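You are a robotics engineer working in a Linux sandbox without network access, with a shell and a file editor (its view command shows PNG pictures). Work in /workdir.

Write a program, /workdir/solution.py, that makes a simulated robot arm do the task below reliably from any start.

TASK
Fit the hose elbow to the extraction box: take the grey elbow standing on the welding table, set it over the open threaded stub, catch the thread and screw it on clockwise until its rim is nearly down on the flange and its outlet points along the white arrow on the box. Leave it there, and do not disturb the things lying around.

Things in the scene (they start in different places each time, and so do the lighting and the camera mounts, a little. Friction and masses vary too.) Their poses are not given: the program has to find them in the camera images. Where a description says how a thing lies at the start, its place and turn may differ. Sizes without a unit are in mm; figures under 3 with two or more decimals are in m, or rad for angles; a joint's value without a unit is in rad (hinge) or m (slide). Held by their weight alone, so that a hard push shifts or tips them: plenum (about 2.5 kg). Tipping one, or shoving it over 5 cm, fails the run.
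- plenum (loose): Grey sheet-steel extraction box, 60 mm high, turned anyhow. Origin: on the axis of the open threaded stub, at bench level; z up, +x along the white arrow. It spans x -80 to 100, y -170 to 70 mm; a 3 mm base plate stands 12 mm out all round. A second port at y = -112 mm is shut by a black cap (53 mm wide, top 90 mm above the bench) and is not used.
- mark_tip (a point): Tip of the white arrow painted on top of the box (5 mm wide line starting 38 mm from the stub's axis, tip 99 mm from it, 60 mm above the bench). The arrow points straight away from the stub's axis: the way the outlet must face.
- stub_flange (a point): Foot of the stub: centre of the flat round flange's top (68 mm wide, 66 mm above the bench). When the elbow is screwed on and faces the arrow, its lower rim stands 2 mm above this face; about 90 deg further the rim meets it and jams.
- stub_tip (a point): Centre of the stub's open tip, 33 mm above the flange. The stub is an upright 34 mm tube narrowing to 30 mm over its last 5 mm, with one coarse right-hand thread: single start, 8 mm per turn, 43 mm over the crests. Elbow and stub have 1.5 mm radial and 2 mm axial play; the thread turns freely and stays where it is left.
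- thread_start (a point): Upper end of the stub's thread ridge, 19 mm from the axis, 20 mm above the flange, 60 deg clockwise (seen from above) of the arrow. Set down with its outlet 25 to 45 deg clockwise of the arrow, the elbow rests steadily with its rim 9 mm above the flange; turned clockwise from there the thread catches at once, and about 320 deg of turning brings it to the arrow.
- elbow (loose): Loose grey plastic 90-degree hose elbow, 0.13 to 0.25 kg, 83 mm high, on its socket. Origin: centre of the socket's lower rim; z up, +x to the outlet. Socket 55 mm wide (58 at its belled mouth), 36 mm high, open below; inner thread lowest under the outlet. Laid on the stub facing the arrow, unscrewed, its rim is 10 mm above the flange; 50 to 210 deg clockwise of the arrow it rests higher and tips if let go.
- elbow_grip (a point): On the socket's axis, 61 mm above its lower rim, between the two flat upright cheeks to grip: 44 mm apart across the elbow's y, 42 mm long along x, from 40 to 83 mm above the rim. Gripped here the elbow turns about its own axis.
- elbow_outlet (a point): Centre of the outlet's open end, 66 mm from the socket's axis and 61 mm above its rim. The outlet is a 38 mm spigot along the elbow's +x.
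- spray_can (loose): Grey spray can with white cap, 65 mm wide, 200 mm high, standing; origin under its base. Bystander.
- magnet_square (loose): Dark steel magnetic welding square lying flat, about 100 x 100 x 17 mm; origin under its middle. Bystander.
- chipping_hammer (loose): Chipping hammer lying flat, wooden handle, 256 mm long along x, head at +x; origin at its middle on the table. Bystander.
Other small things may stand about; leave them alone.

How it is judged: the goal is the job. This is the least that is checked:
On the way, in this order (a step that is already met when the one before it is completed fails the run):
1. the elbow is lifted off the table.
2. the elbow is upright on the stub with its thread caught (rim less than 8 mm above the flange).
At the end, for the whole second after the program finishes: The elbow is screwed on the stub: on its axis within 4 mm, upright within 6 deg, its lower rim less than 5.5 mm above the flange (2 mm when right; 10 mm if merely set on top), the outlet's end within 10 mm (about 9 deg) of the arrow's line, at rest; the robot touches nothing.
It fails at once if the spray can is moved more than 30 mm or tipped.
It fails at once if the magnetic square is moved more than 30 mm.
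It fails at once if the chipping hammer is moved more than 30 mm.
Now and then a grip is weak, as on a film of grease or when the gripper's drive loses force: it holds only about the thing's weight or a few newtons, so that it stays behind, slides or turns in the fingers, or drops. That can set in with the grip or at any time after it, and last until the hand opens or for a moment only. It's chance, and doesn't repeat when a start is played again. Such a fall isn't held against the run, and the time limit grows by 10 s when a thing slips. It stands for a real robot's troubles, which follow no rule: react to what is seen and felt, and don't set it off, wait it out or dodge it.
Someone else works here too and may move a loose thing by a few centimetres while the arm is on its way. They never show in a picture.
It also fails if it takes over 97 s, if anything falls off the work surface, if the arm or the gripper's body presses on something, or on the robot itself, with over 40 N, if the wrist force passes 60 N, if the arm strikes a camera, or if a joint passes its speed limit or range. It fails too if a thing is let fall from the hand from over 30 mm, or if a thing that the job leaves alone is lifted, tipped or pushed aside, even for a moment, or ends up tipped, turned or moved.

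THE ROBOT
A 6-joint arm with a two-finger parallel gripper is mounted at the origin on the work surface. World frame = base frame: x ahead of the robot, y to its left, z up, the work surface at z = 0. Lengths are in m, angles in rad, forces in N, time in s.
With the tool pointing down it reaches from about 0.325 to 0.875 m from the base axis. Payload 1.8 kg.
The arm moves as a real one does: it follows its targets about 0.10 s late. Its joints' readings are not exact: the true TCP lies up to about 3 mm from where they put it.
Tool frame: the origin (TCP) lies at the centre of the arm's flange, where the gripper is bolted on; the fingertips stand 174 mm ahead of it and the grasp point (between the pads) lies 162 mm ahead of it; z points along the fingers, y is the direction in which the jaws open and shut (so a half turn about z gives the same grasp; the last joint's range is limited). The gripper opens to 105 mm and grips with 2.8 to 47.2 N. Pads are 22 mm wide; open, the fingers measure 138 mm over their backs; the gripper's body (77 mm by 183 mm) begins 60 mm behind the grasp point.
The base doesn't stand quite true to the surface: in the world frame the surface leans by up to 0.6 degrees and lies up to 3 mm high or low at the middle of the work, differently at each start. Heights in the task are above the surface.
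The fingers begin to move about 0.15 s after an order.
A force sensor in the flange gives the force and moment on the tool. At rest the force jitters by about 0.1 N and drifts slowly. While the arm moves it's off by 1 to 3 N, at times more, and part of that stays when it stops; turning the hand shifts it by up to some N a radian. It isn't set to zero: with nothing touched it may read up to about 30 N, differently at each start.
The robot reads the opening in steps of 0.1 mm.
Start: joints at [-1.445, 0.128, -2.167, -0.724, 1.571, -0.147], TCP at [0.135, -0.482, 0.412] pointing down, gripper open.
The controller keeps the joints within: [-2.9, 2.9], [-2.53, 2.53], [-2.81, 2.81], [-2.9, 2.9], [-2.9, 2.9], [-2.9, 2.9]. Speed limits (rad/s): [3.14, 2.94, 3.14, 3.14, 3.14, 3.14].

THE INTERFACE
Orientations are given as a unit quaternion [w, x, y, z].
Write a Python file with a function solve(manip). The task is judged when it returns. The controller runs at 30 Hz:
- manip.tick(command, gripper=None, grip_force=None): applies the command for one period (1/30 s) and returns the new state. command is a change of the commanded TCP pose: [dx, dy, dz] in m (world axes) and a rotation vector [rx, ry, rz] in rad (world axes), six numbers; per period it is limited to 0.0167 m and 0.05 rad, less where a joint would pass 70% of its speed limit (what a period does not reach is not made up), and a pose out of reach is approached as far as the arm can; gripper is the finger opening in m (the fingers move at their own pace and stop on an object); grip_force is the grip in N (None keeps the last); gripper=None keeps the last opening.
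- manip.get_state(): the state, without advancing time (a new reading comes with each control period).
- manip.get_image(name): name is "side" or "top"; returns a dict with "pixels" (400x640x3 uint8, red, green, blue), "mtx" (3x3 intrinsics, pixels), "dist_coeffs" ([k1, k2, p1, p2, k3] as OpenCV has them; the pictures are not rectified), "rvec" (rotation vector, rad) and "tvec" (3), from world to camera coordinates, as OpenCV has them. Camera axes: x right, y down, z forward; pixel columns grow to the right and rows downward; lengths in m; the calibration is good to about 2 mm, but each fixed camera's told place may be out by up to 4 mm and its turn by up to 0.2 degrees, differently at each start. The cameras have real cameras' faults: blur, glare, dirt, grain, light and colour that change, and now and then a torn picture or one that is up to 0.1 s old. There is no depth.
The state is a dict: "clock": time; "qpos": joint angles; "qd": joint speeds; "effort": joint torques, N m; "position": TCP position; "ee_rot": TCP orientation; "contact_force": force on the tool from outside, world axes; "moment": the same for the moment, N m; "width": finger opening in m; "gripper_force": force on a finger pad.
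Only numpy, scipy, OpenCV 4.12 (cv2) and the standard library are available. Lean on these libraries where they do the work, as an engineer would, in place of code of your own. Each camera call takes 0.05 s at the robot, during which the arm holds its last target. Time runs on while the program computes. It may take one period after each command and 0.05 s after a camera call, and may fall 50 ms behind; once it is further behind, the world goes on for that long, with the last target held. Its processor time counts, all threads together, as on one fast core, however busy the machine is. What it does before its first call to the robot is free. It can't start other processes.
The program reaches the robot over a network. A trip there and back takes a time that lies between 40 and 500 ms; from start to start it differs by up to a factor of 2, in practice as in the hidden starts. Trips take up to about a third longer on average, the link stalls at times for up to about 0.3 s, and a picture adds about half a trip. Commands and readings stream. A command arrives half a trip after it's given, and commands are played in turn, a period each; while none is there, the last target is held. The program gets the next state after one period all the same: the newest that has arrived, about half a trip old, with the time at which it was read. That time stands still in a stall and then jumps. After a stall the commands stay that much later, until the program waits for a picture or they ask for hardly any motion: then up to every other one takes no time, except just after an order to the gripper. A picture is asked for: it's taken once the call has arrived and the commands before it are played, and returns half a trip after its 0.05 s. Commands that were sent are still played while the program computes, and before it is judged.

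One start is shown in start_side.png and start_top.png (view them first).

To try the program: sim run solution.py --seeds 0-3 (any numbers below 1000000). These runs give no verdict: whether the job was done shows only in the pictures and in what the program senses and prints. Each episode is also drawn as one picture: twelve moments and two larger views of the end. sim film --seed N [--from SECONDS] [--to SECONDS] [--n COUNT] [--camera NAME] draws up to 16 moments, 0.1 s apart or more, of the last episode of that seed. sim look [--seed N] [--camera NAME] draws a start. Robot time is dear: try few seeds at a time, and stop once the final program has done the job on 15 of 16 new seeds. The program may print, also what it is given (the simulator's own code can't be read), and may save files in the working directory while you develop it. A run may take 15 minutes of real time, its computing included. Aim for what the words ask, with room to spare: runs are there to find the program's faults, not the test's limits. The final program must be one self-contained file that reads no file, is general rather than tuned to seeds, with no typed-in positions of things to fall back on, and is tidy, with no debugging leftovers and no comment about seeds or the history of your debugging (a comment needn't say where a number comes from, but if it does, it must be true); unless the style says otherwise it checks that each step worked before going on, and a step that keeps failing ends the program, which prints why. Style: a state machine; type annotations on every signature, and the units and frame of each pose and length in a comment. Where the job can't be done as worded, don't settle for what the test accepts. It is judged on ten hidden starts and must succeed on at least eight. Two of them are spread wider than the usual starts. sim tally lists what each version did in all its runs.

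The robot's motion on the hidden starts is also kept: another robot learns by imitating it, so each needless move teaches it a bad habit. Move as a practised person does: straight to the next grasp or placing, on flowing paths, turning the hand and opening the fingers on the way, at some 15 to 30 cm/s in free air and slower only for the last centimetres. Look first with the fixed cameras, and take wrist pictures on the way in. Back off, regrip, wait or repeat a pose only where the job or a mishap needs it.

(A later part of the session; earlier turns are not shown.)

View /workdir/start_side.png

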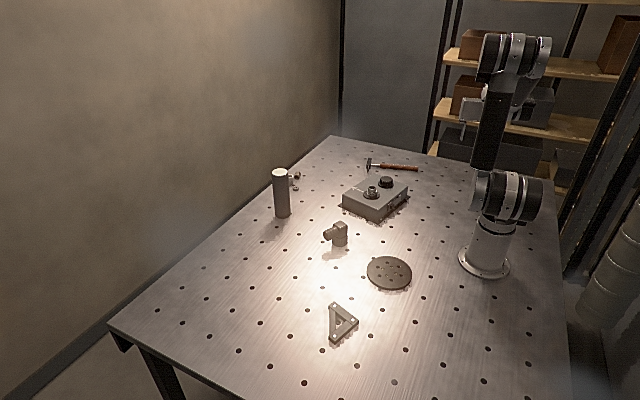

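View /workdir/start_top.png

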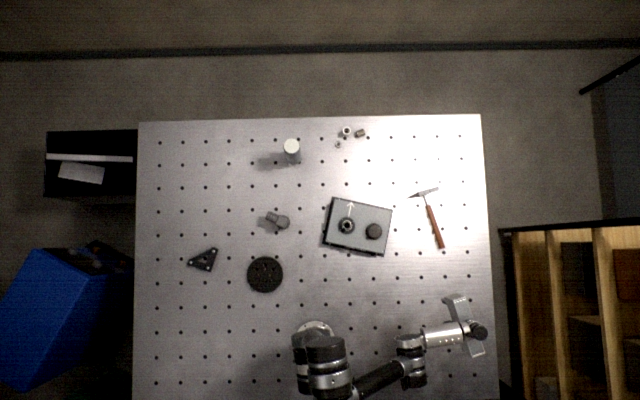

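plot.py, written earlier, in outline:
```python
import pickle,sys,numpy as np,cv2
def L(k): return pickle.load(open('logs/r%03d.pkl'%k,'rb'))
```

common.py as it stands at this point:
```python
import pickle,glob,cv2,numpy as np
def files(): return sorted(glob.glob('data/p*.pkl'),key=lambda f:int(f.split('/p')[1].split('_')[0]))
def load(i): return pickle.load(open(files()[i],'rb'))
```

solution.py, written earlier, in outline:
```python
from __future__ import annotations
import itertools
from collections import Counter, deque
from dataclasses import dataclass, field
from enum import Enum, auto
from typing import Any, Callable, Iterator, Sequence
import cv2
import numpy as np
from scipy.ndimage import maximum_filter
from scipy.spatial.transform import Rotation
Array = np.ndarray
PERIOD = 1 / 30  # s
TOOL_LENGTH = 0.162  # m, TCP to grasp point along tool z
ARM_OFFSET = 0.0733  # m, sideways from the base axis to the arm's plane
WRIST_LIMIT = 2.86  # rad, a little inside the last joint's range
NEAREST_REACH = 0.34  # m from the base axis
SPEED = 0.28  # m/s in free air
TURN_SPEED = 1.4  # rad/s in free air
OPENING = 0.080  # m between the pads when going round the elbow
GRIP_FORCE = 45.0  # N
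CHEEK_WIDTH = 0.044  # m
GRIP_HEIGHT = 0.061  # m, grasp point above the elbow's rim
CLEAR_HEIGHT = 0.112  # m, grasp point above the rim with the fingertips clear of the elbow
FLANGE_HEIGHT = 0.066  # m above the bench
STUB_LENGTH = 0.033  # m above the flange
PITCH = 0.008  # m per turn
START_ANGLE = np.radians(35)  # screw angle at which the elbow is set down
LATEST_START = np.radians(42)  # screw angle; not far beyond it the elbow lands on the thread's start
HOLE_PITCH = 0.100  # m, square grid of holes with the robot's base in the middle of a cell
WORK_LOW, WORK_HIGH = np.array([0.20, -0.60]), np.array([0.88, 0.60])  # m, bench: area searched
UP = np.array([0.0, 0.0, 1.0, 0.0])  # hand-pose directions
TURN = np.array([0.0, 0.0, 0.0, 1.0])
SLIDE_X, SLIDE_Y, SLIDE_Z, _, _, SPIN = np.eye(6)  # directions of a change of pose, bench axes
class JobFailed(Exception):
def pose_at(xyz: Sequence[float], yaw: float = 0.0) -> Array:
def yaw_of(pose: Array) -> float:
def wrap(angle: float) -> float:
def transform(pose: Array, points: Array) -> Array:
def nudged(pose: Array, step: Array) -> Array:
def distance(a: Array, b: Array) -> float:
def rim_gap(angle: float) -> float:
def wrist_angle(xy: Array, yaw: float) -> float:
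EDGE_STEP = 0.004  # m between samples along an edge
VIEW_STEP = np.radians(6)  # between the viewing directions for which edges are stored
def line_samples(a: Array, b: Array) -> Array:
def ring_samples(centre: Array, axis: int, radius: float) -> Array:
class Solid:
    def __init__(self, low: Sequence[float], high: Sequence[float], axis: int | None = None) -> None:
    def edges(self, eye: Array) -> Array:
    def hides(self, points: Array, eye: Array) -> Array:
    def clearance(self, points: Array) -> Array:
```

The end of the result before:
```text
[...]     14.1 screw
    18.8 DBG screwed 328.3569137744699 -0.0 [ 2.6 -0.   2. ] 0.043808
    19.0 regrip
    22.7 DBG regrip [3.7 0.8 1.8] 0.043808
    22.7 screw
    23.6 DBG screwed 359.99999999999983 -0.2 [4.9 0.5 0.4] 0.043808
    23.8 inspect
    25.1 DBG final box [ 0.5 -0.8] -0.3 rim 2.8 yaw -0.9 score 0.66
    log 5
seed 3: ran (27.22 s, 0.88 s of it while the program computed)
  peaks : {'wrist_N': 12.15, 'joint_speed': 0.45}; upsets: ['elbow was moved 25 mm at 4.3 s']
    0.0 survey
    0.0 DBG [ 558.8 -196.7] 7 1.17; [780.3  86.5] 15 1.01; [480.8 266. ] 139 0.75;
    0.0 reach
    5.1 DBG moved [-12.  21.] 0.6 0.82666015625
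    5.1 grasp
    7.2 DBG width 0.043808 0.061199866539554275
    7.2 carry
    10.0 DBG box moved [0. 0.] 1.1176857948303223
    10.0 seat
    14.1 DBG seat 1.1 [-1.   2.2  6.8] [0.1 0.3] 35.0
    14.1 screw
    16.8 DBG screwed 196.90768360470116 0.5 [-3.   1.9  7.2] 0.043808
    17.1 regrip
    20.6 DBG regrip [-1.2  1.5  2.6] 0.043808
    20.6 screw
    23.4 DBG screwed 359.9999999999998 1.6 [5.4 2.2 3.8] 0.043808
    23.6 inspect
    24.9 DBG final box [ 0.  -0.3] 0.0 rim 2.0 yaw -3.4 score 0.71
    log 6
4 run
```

```bash
cd /workdir; python3 plot.py 7 10.8 23.5; cat > show.py <<'E'
from plot import *
import solution as S
def cams(d):
    return S.calibrate({d['ims'][k][0]:d['ims'][k][1] for k in (0,1)})
def patch(cam,pix,pt,r=45,Z=450,ov=()):
    p=cv2.remap(pix,*cam.maps,cv2.INTER_CUBIC)[:,:,::-1]; c=cam.project(np.array(pt)); s=Z/(2*r)
    o=cv2.warpAffine(p,np.array([[s,0,Z/2-s*c[0]],[0,s,Z/2-s*c[1]]]),(Z,Z),flags=cv2.INTER_CUBIC); o=cv2.normalize(o,None,0,255,cv2.NORM_MINMAX)
    v=S.View(cam,pix)
    for m,pose in ov:
        for q in ((cam.project(v.outline(m,pose)[0])-c)*s+Z/2).round().astype(int).clip(0,Z-1): o[q[1],q[0]]=(0,0,255)
    return o
E
python3 - <<'E'
from show import *
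d=L(4); C,b=cams(d); T=[]
for k in (1,2,3):
    v=S.View(C['side'],d['ims'][k][1]['pixels'])
    f=S.refine(S.BOX,S.pose_at((.5798,.0013,0),np.radians(36)),[v]); print(f.pose[:2,3],f.score)
    print([round(S.refine(S.BOX,S.pose_at((.5798+.4*y,.0013-y,0),S.yaw_of(f.pose)),[v],np.array([.0005*S.SLIDE_X]),1).score,2) for y in np.arange(-.012,.0121,.002)])
    T.append(patch(C['side'],d['ims'][k][1]['pixels'],(.6,-.02,.06),Z=600,ov=[(S.BOX,f.pose)]))
cv2.imwrite('b.png',np.hstack(T))
E
```

View /workdir/a.png

View /workdir/b.png

```text
[0.57805 0.00355] 0.9599766135215759
[0.41, 0.54, 0.69, 0.83, 0.93, 0.96, 0.93, 0.9, 0.89, 0.87, 0.82, 0.73, 0.63]
[ 0.5843 -0.0047] 0.703433096408844
[0.27, 0.34, 0.42, 0.48, 0.53, 0.55, 0.58, 0.64, 0.68, 0.69, 0.66, 0.59, 0.5]
[ 0.5828  -0.00345] 0.9258193969726562
[0.39, 0.51, 0.63, 0.72, 0.77, 0.79, 0.81, 0.87, 0.92, 0.91, 0.83, 0.71, 0.61]
```

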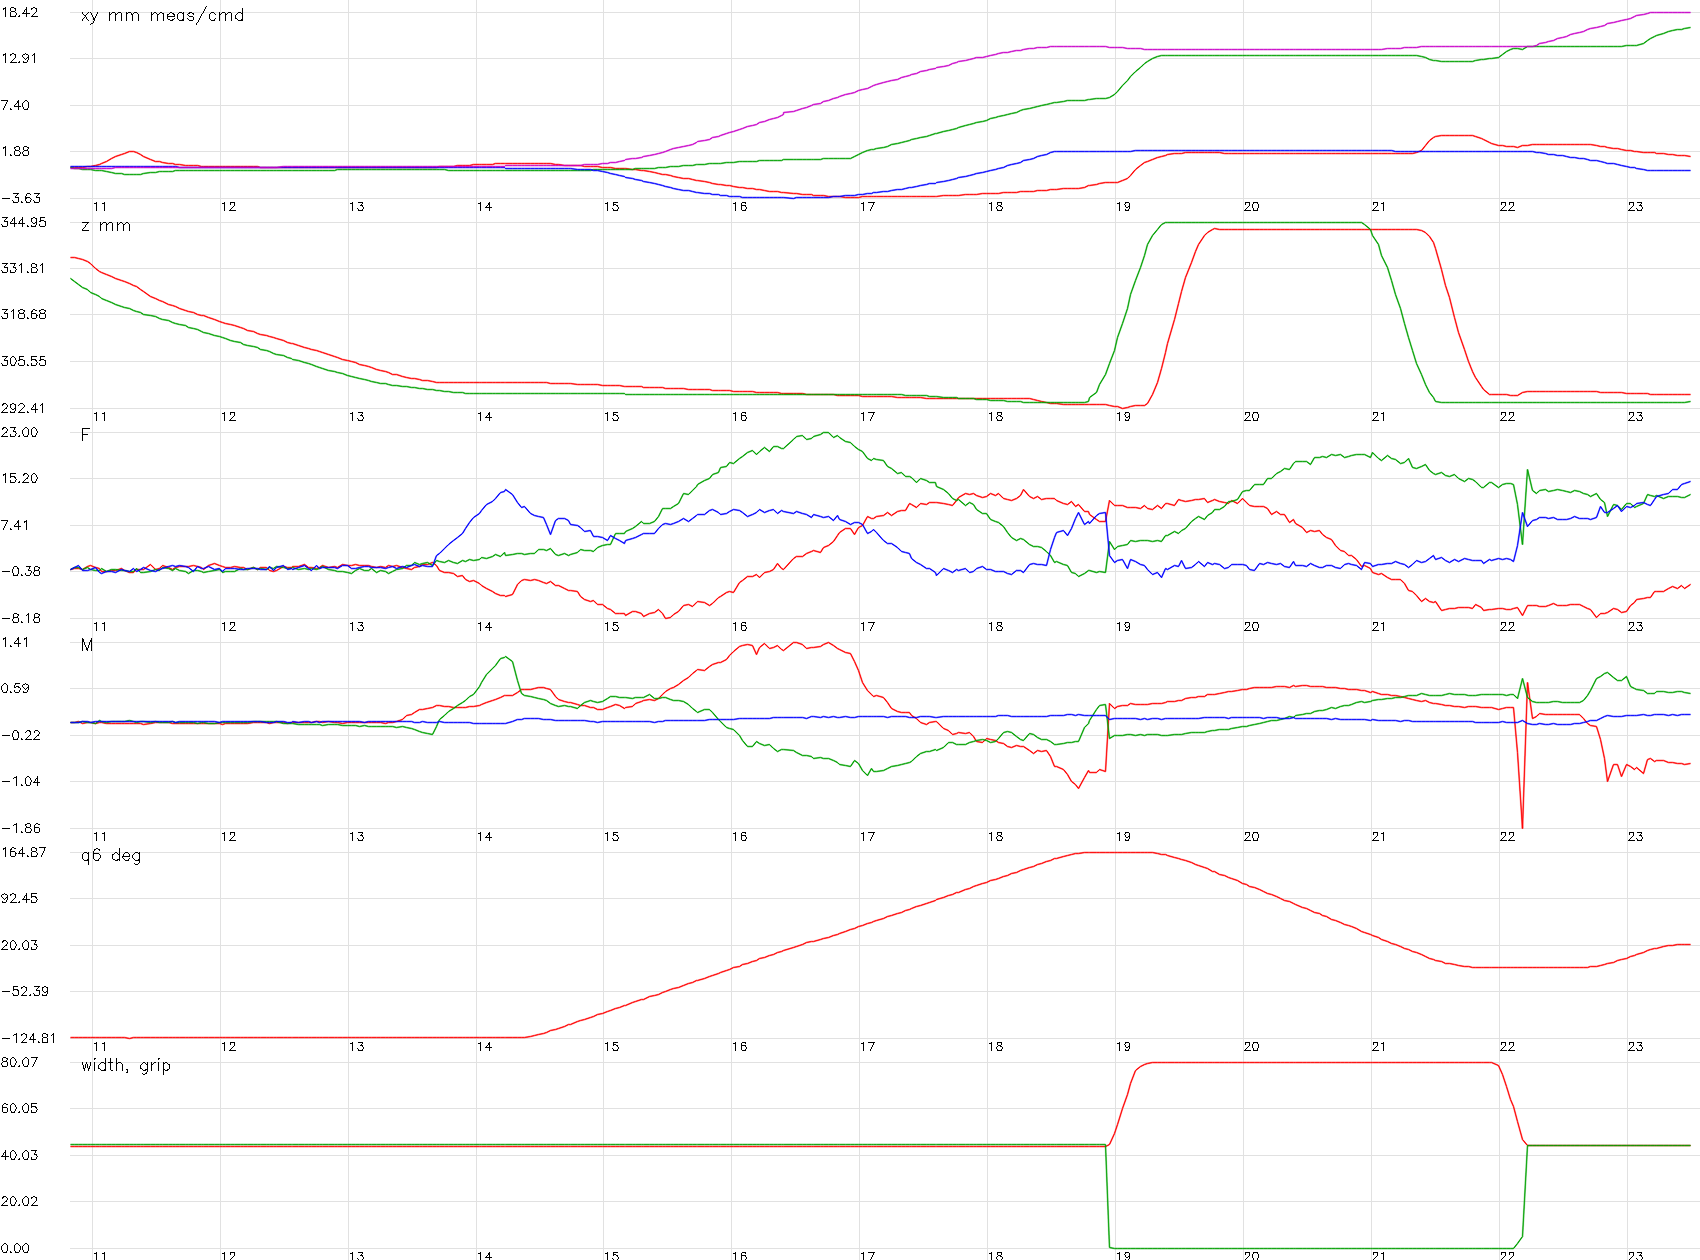

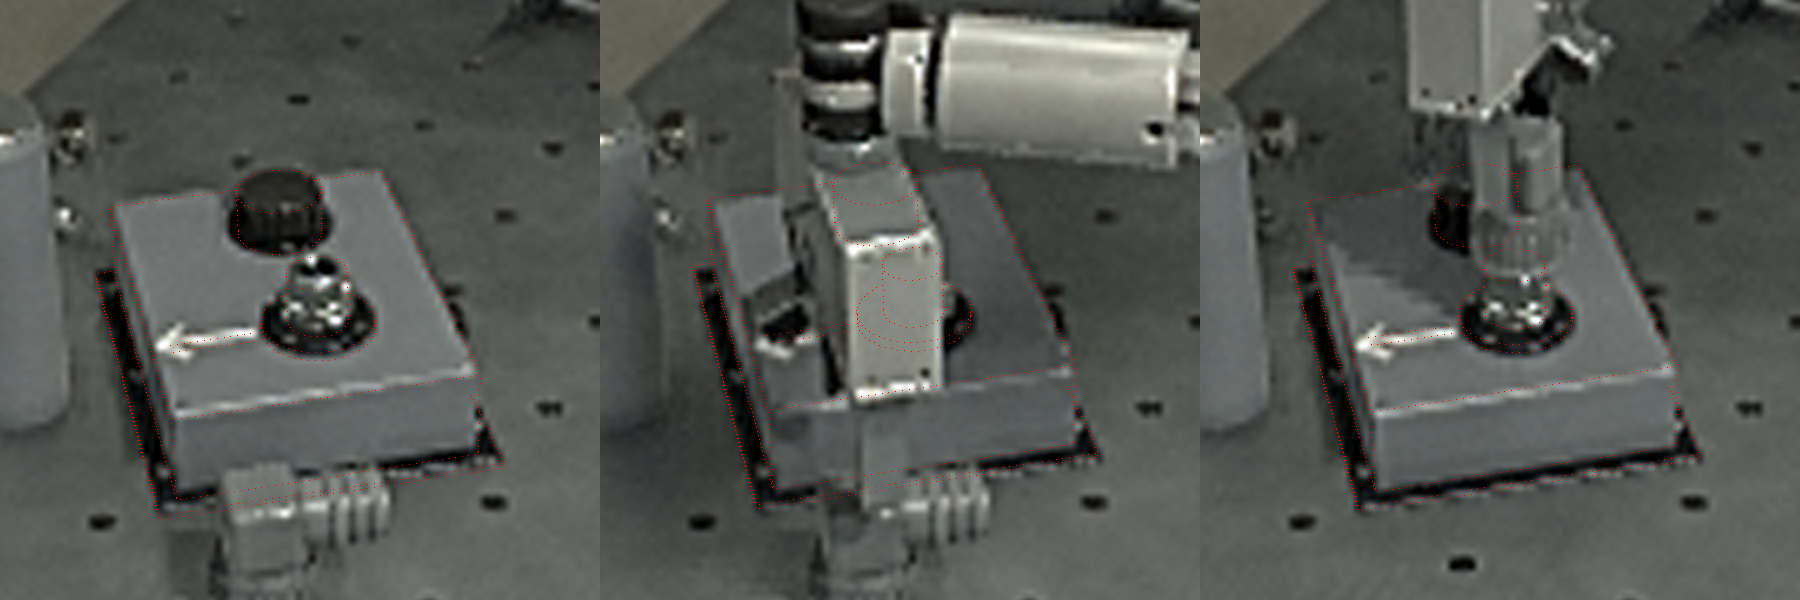

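```bash
cd /workdir; python3 - <<'E'
from show import *
from scipy.spatial.transform import Rotation as R
np.set_printoptions(precision=2,suppress=True,linewidth=200)
for k in (0,3,5,6,7):
    T=[x[2] for x in L(k)['ticks'] if x[2]['width']>.07 or x[2]['width']<.01 or x[2]['position'][2]>.33]
    q=np.array([s['qpos'][5] for s in T]); Rm=R.from_quat([s['ee_rot'] for s in T],scalar_first=True).as_matrix()
    for n in ('contact_force','moment'):
        F=np.array([s[n] for s in T]); ld=np.array([.04<s['width']<.05 for s in T])*1.
        A=np.concatenate([np.tile(np.eye(3),(len(T),1,1)),Rm[:,:,:2],Rm*(q-q[0])[:,None,None],Rm[:,:,2:]*ld[:,None,None]],2).reshape(-1,9)
        c=np.linalg.lstsq(A,F.ravel(),rcond=None)[0]; print(k,n[:6],c,(A@c-F.ravel()).reshape(-1,3).std(0),q.min().round(1),q.max().round(1))
E
cat > t5.py <<'E'
from common import *
from solution import *
from multiprocessing import Pool
import sys
R=pickle.load(open('fits.pkl','rb')); D=[]
for i in range(48):
    d=load(i); ims={n:im for n,im in d['ims'][:2]}; C,b=calibrate(ims); D.append([View(C[n],ims[n]['pixels']) for n in ims])
def mk(b=0,pl=0,top=60,pz=3,fr=34,cr=26.5,ct=90,stub=1,arrow=4,body=1,f0=60):
    b,pl,top,pz,fr,cr,ct,f0=[x/1e3 for x in (b,pl,top,pz,fr,cr,ct,f0)]
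    S=[Solid((-0.092-pl, -0.182-pl, 0), (0.112+pl, 0.082+pl, pz)),post(0, 0, fr, f0, 0.066),post(0, -0.112, cr, top, ct)]; sc=[]
    (S if body else sc).append(Solid((-0.080+b, -0.170+b, pz), (0.100-b, 0.070-b, top)))
    (S if stub else sc).append(post(0, 0, 0.018, 0.066, 0.099))
    return Model(S,[line_samples(np.array([0.038, y, top]), np.array([0.090, y, top])) for y in (-arrow/1e3, arrow/1e3)] if arrow else [],sc)
def ev(a):
    m=mk(**a);E=[];J=[];SC=[]
    for V,r in zip(D,R):
        j=refine(m,r[0].pose,V); t=refine(m,j.pose,V[:1]); s=refine(m,j.pose,V[1:],TABLE_STEPS,4,3)
        if t.score>.5: E.append((s.pose-t.pose)[:2,3]*1e3); J.append((j.pose-r[0].pose)[:2,3]*1e3); SC.append([t.score,s.score])
    return '%-30s %s %s max %s joint %s %s'%(a,np.mean(E,0).round(1),np.std(E,0).round(1),np.abs(E).max(0).round(1),np.mean(J,0).round(1),np.mean(SC,0).round(3))
for l in Pool(4).map(ev,eval(sys.argv[1]),1): print(l)
E
OMP_NUM_THREADS=1 python3 t5.py "[{},dict(b=1),dict(b=2),dict(b=-1),dict(pl=1),dict(pl=-1),dict(top=59),dict(top=58),dict(top=61),dict(pz=2),dict(fr=33),dict(fr=35),dict(cr=28),dict(cr=25),dict(ct=88),dict(stub=0),dict(arrow=0),dict(arrow=3),dict(body=0)]"
```

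```text
0 contac [ 6.41 21.23 12.69 -1.    2.49  0.11 -0.18  0.02  1.66] [0.41 0.45 0.45] -2.4 1.6
0 moment [-0.41  0.13 -0.3  -0.29 -0.25 -0.   -0.01  0.37 -0.22] [0.02 0.01 0.21] -2.4 1.6
3 contac [ 4.14 -1.66  0.57 -0.67 -1.88  0.25 -0.31 -0.22  0.  ] [0.41 0.46 0.5 ] -2.0 0.0
3 moment [-0.   -0.05  0.02  0.02  0.01  0.    0.01 -0.02  0.  ] [0.02 0.01 0.01] -2.0 0.0
5 contac [ -2.74  -3.7  -17.94   1.54  -1.69  -0.04  -0.09   0.18   2.  ] [0.53 0.57 0.54] -2.3 2.9
5 moment [ 0.04 -0.01  0.01  0.26  0.03  0.   -0.   -0.03 -0.03] [0.02 0.01 0.03] -2.3 2.9
6 contac [ 4.56 -1.67  0.31 -1.12 -1.55 -0.03  0.04  0.07  1.14] [0.52 0.58 0.6 ] -2.1 2.9
6 moment [-0.01 -0.05  0.01  0.02 -0.   -0.   -0.   -0.01  0.  ] [0.02 0.01 0.02] -2.1 2.9
7 contac [  4.39   2.75 -21.01  -8.76  -4.29  -0.11  -0.1    0.25   1.62] [0.47 0.65 0.63] -2.2 2.9
7 moment [ 0.1  -0.15  0.07 -0.05 -0.34  0.   -0.01 -0.02 -0.02] [0.03 0.02 0.02] -2.2 2.9
{}                             [0.1 0.5] [1.2 1.6] max [3.3 3.5] joint [ 0.  -0.1] [1.216 1.15 ]
{'b': 1}                       [0.2 0.7] [1.1 1.7] max [3.2 4. ] joint [-0.1  0.1] [1.207 1.167]
{'b': 2}                       [0.2 0.7] [1.1 1.7] max [3.5 3.8] joint [-0.2  0.3] [1.178 1.158]
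{'b': -1}                      [-0.1  0.5] [1.4 1.5] max [3.2 3.8] joint [ 0.2 -0.3] [1.208 1.113]
{'pl': 1}                      [-0.   0.2] [1.2 1.6] max [3.5 4. ] joint [ 0.2 -0.4] [1.228 1.145]
{'pl': -1}                     [0.3 0.9] [1.5 1.8] max [3.5 4.8] joint [-0.4  0.4] [1.191 1.142]
{'top': 59}                    [0.3 0.2] [1.2 1.5] max [3.  3.5] joint [ 0.  -0.3] [1.218 1.159]
{'top': 58}                    [ 0.5 -0.2] [1.1 1.4] max [2.8 3.5] joint [ 0.2 -0.4] [1.219 1.16 ]
{'top': 61}                    [-0.1  1. ] [1.4 1.9] max [3.5 5. ] joint [-0.1  0.1] [1.206 1.106]
{'pz': 2}                      [0.2 0. ] [1.3 1.8] max [3.2 4.5] joint [ 0.  -0.2] [1.213 1.14 ]
{'fr': 33}                     [0.1 0.5] [1.2 1.7] max [3.3 3.8] joint [-0.  -0.1] [1.209 1.143]
{'fr': 35}                     [0.1 0.5] [1.2 1.6] max [2.8 3.5] joint [ 0.  -0.1] [1.214 1.153]
{'cr': 28}                     [0.1 0.4] [1.2 1.7] max [3.  3.8] joint [0. 0.] [1.228 1.155]
{'cr': 25}                     [0.1 0.5] [1.2 1.6] max [3.5 3.8] joint [-0.  -0.1] [1.212 1.144]
{'ct': 88}                     [0.1 0.4] [1.2 1.6] max [3.  3.5] joint [-0.  -0.1] [1.214 1.157]
{'stub': 0}                    [-0.   0.6] [1.3 1.6] max [3.5 3.5] joint [-0. -0.] [1.251 1.201]
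{'arrow': 0}                   [0.1 0.6] [1.2 1.6] max [3.3 3.5] joint [-0.  -0.1] [1.226 1.175]
{'arrow': 3}                   [0.1 0.6] [1.2 1.6] max [3.3 3.5] joint [ 0. -0.] [1.212 1.148]
{'body': 0}                    [-0.3  1.1] [1.6 1.6] max [4.5 4.3] joint [0.1 0.1] [1.208 1.153]
```

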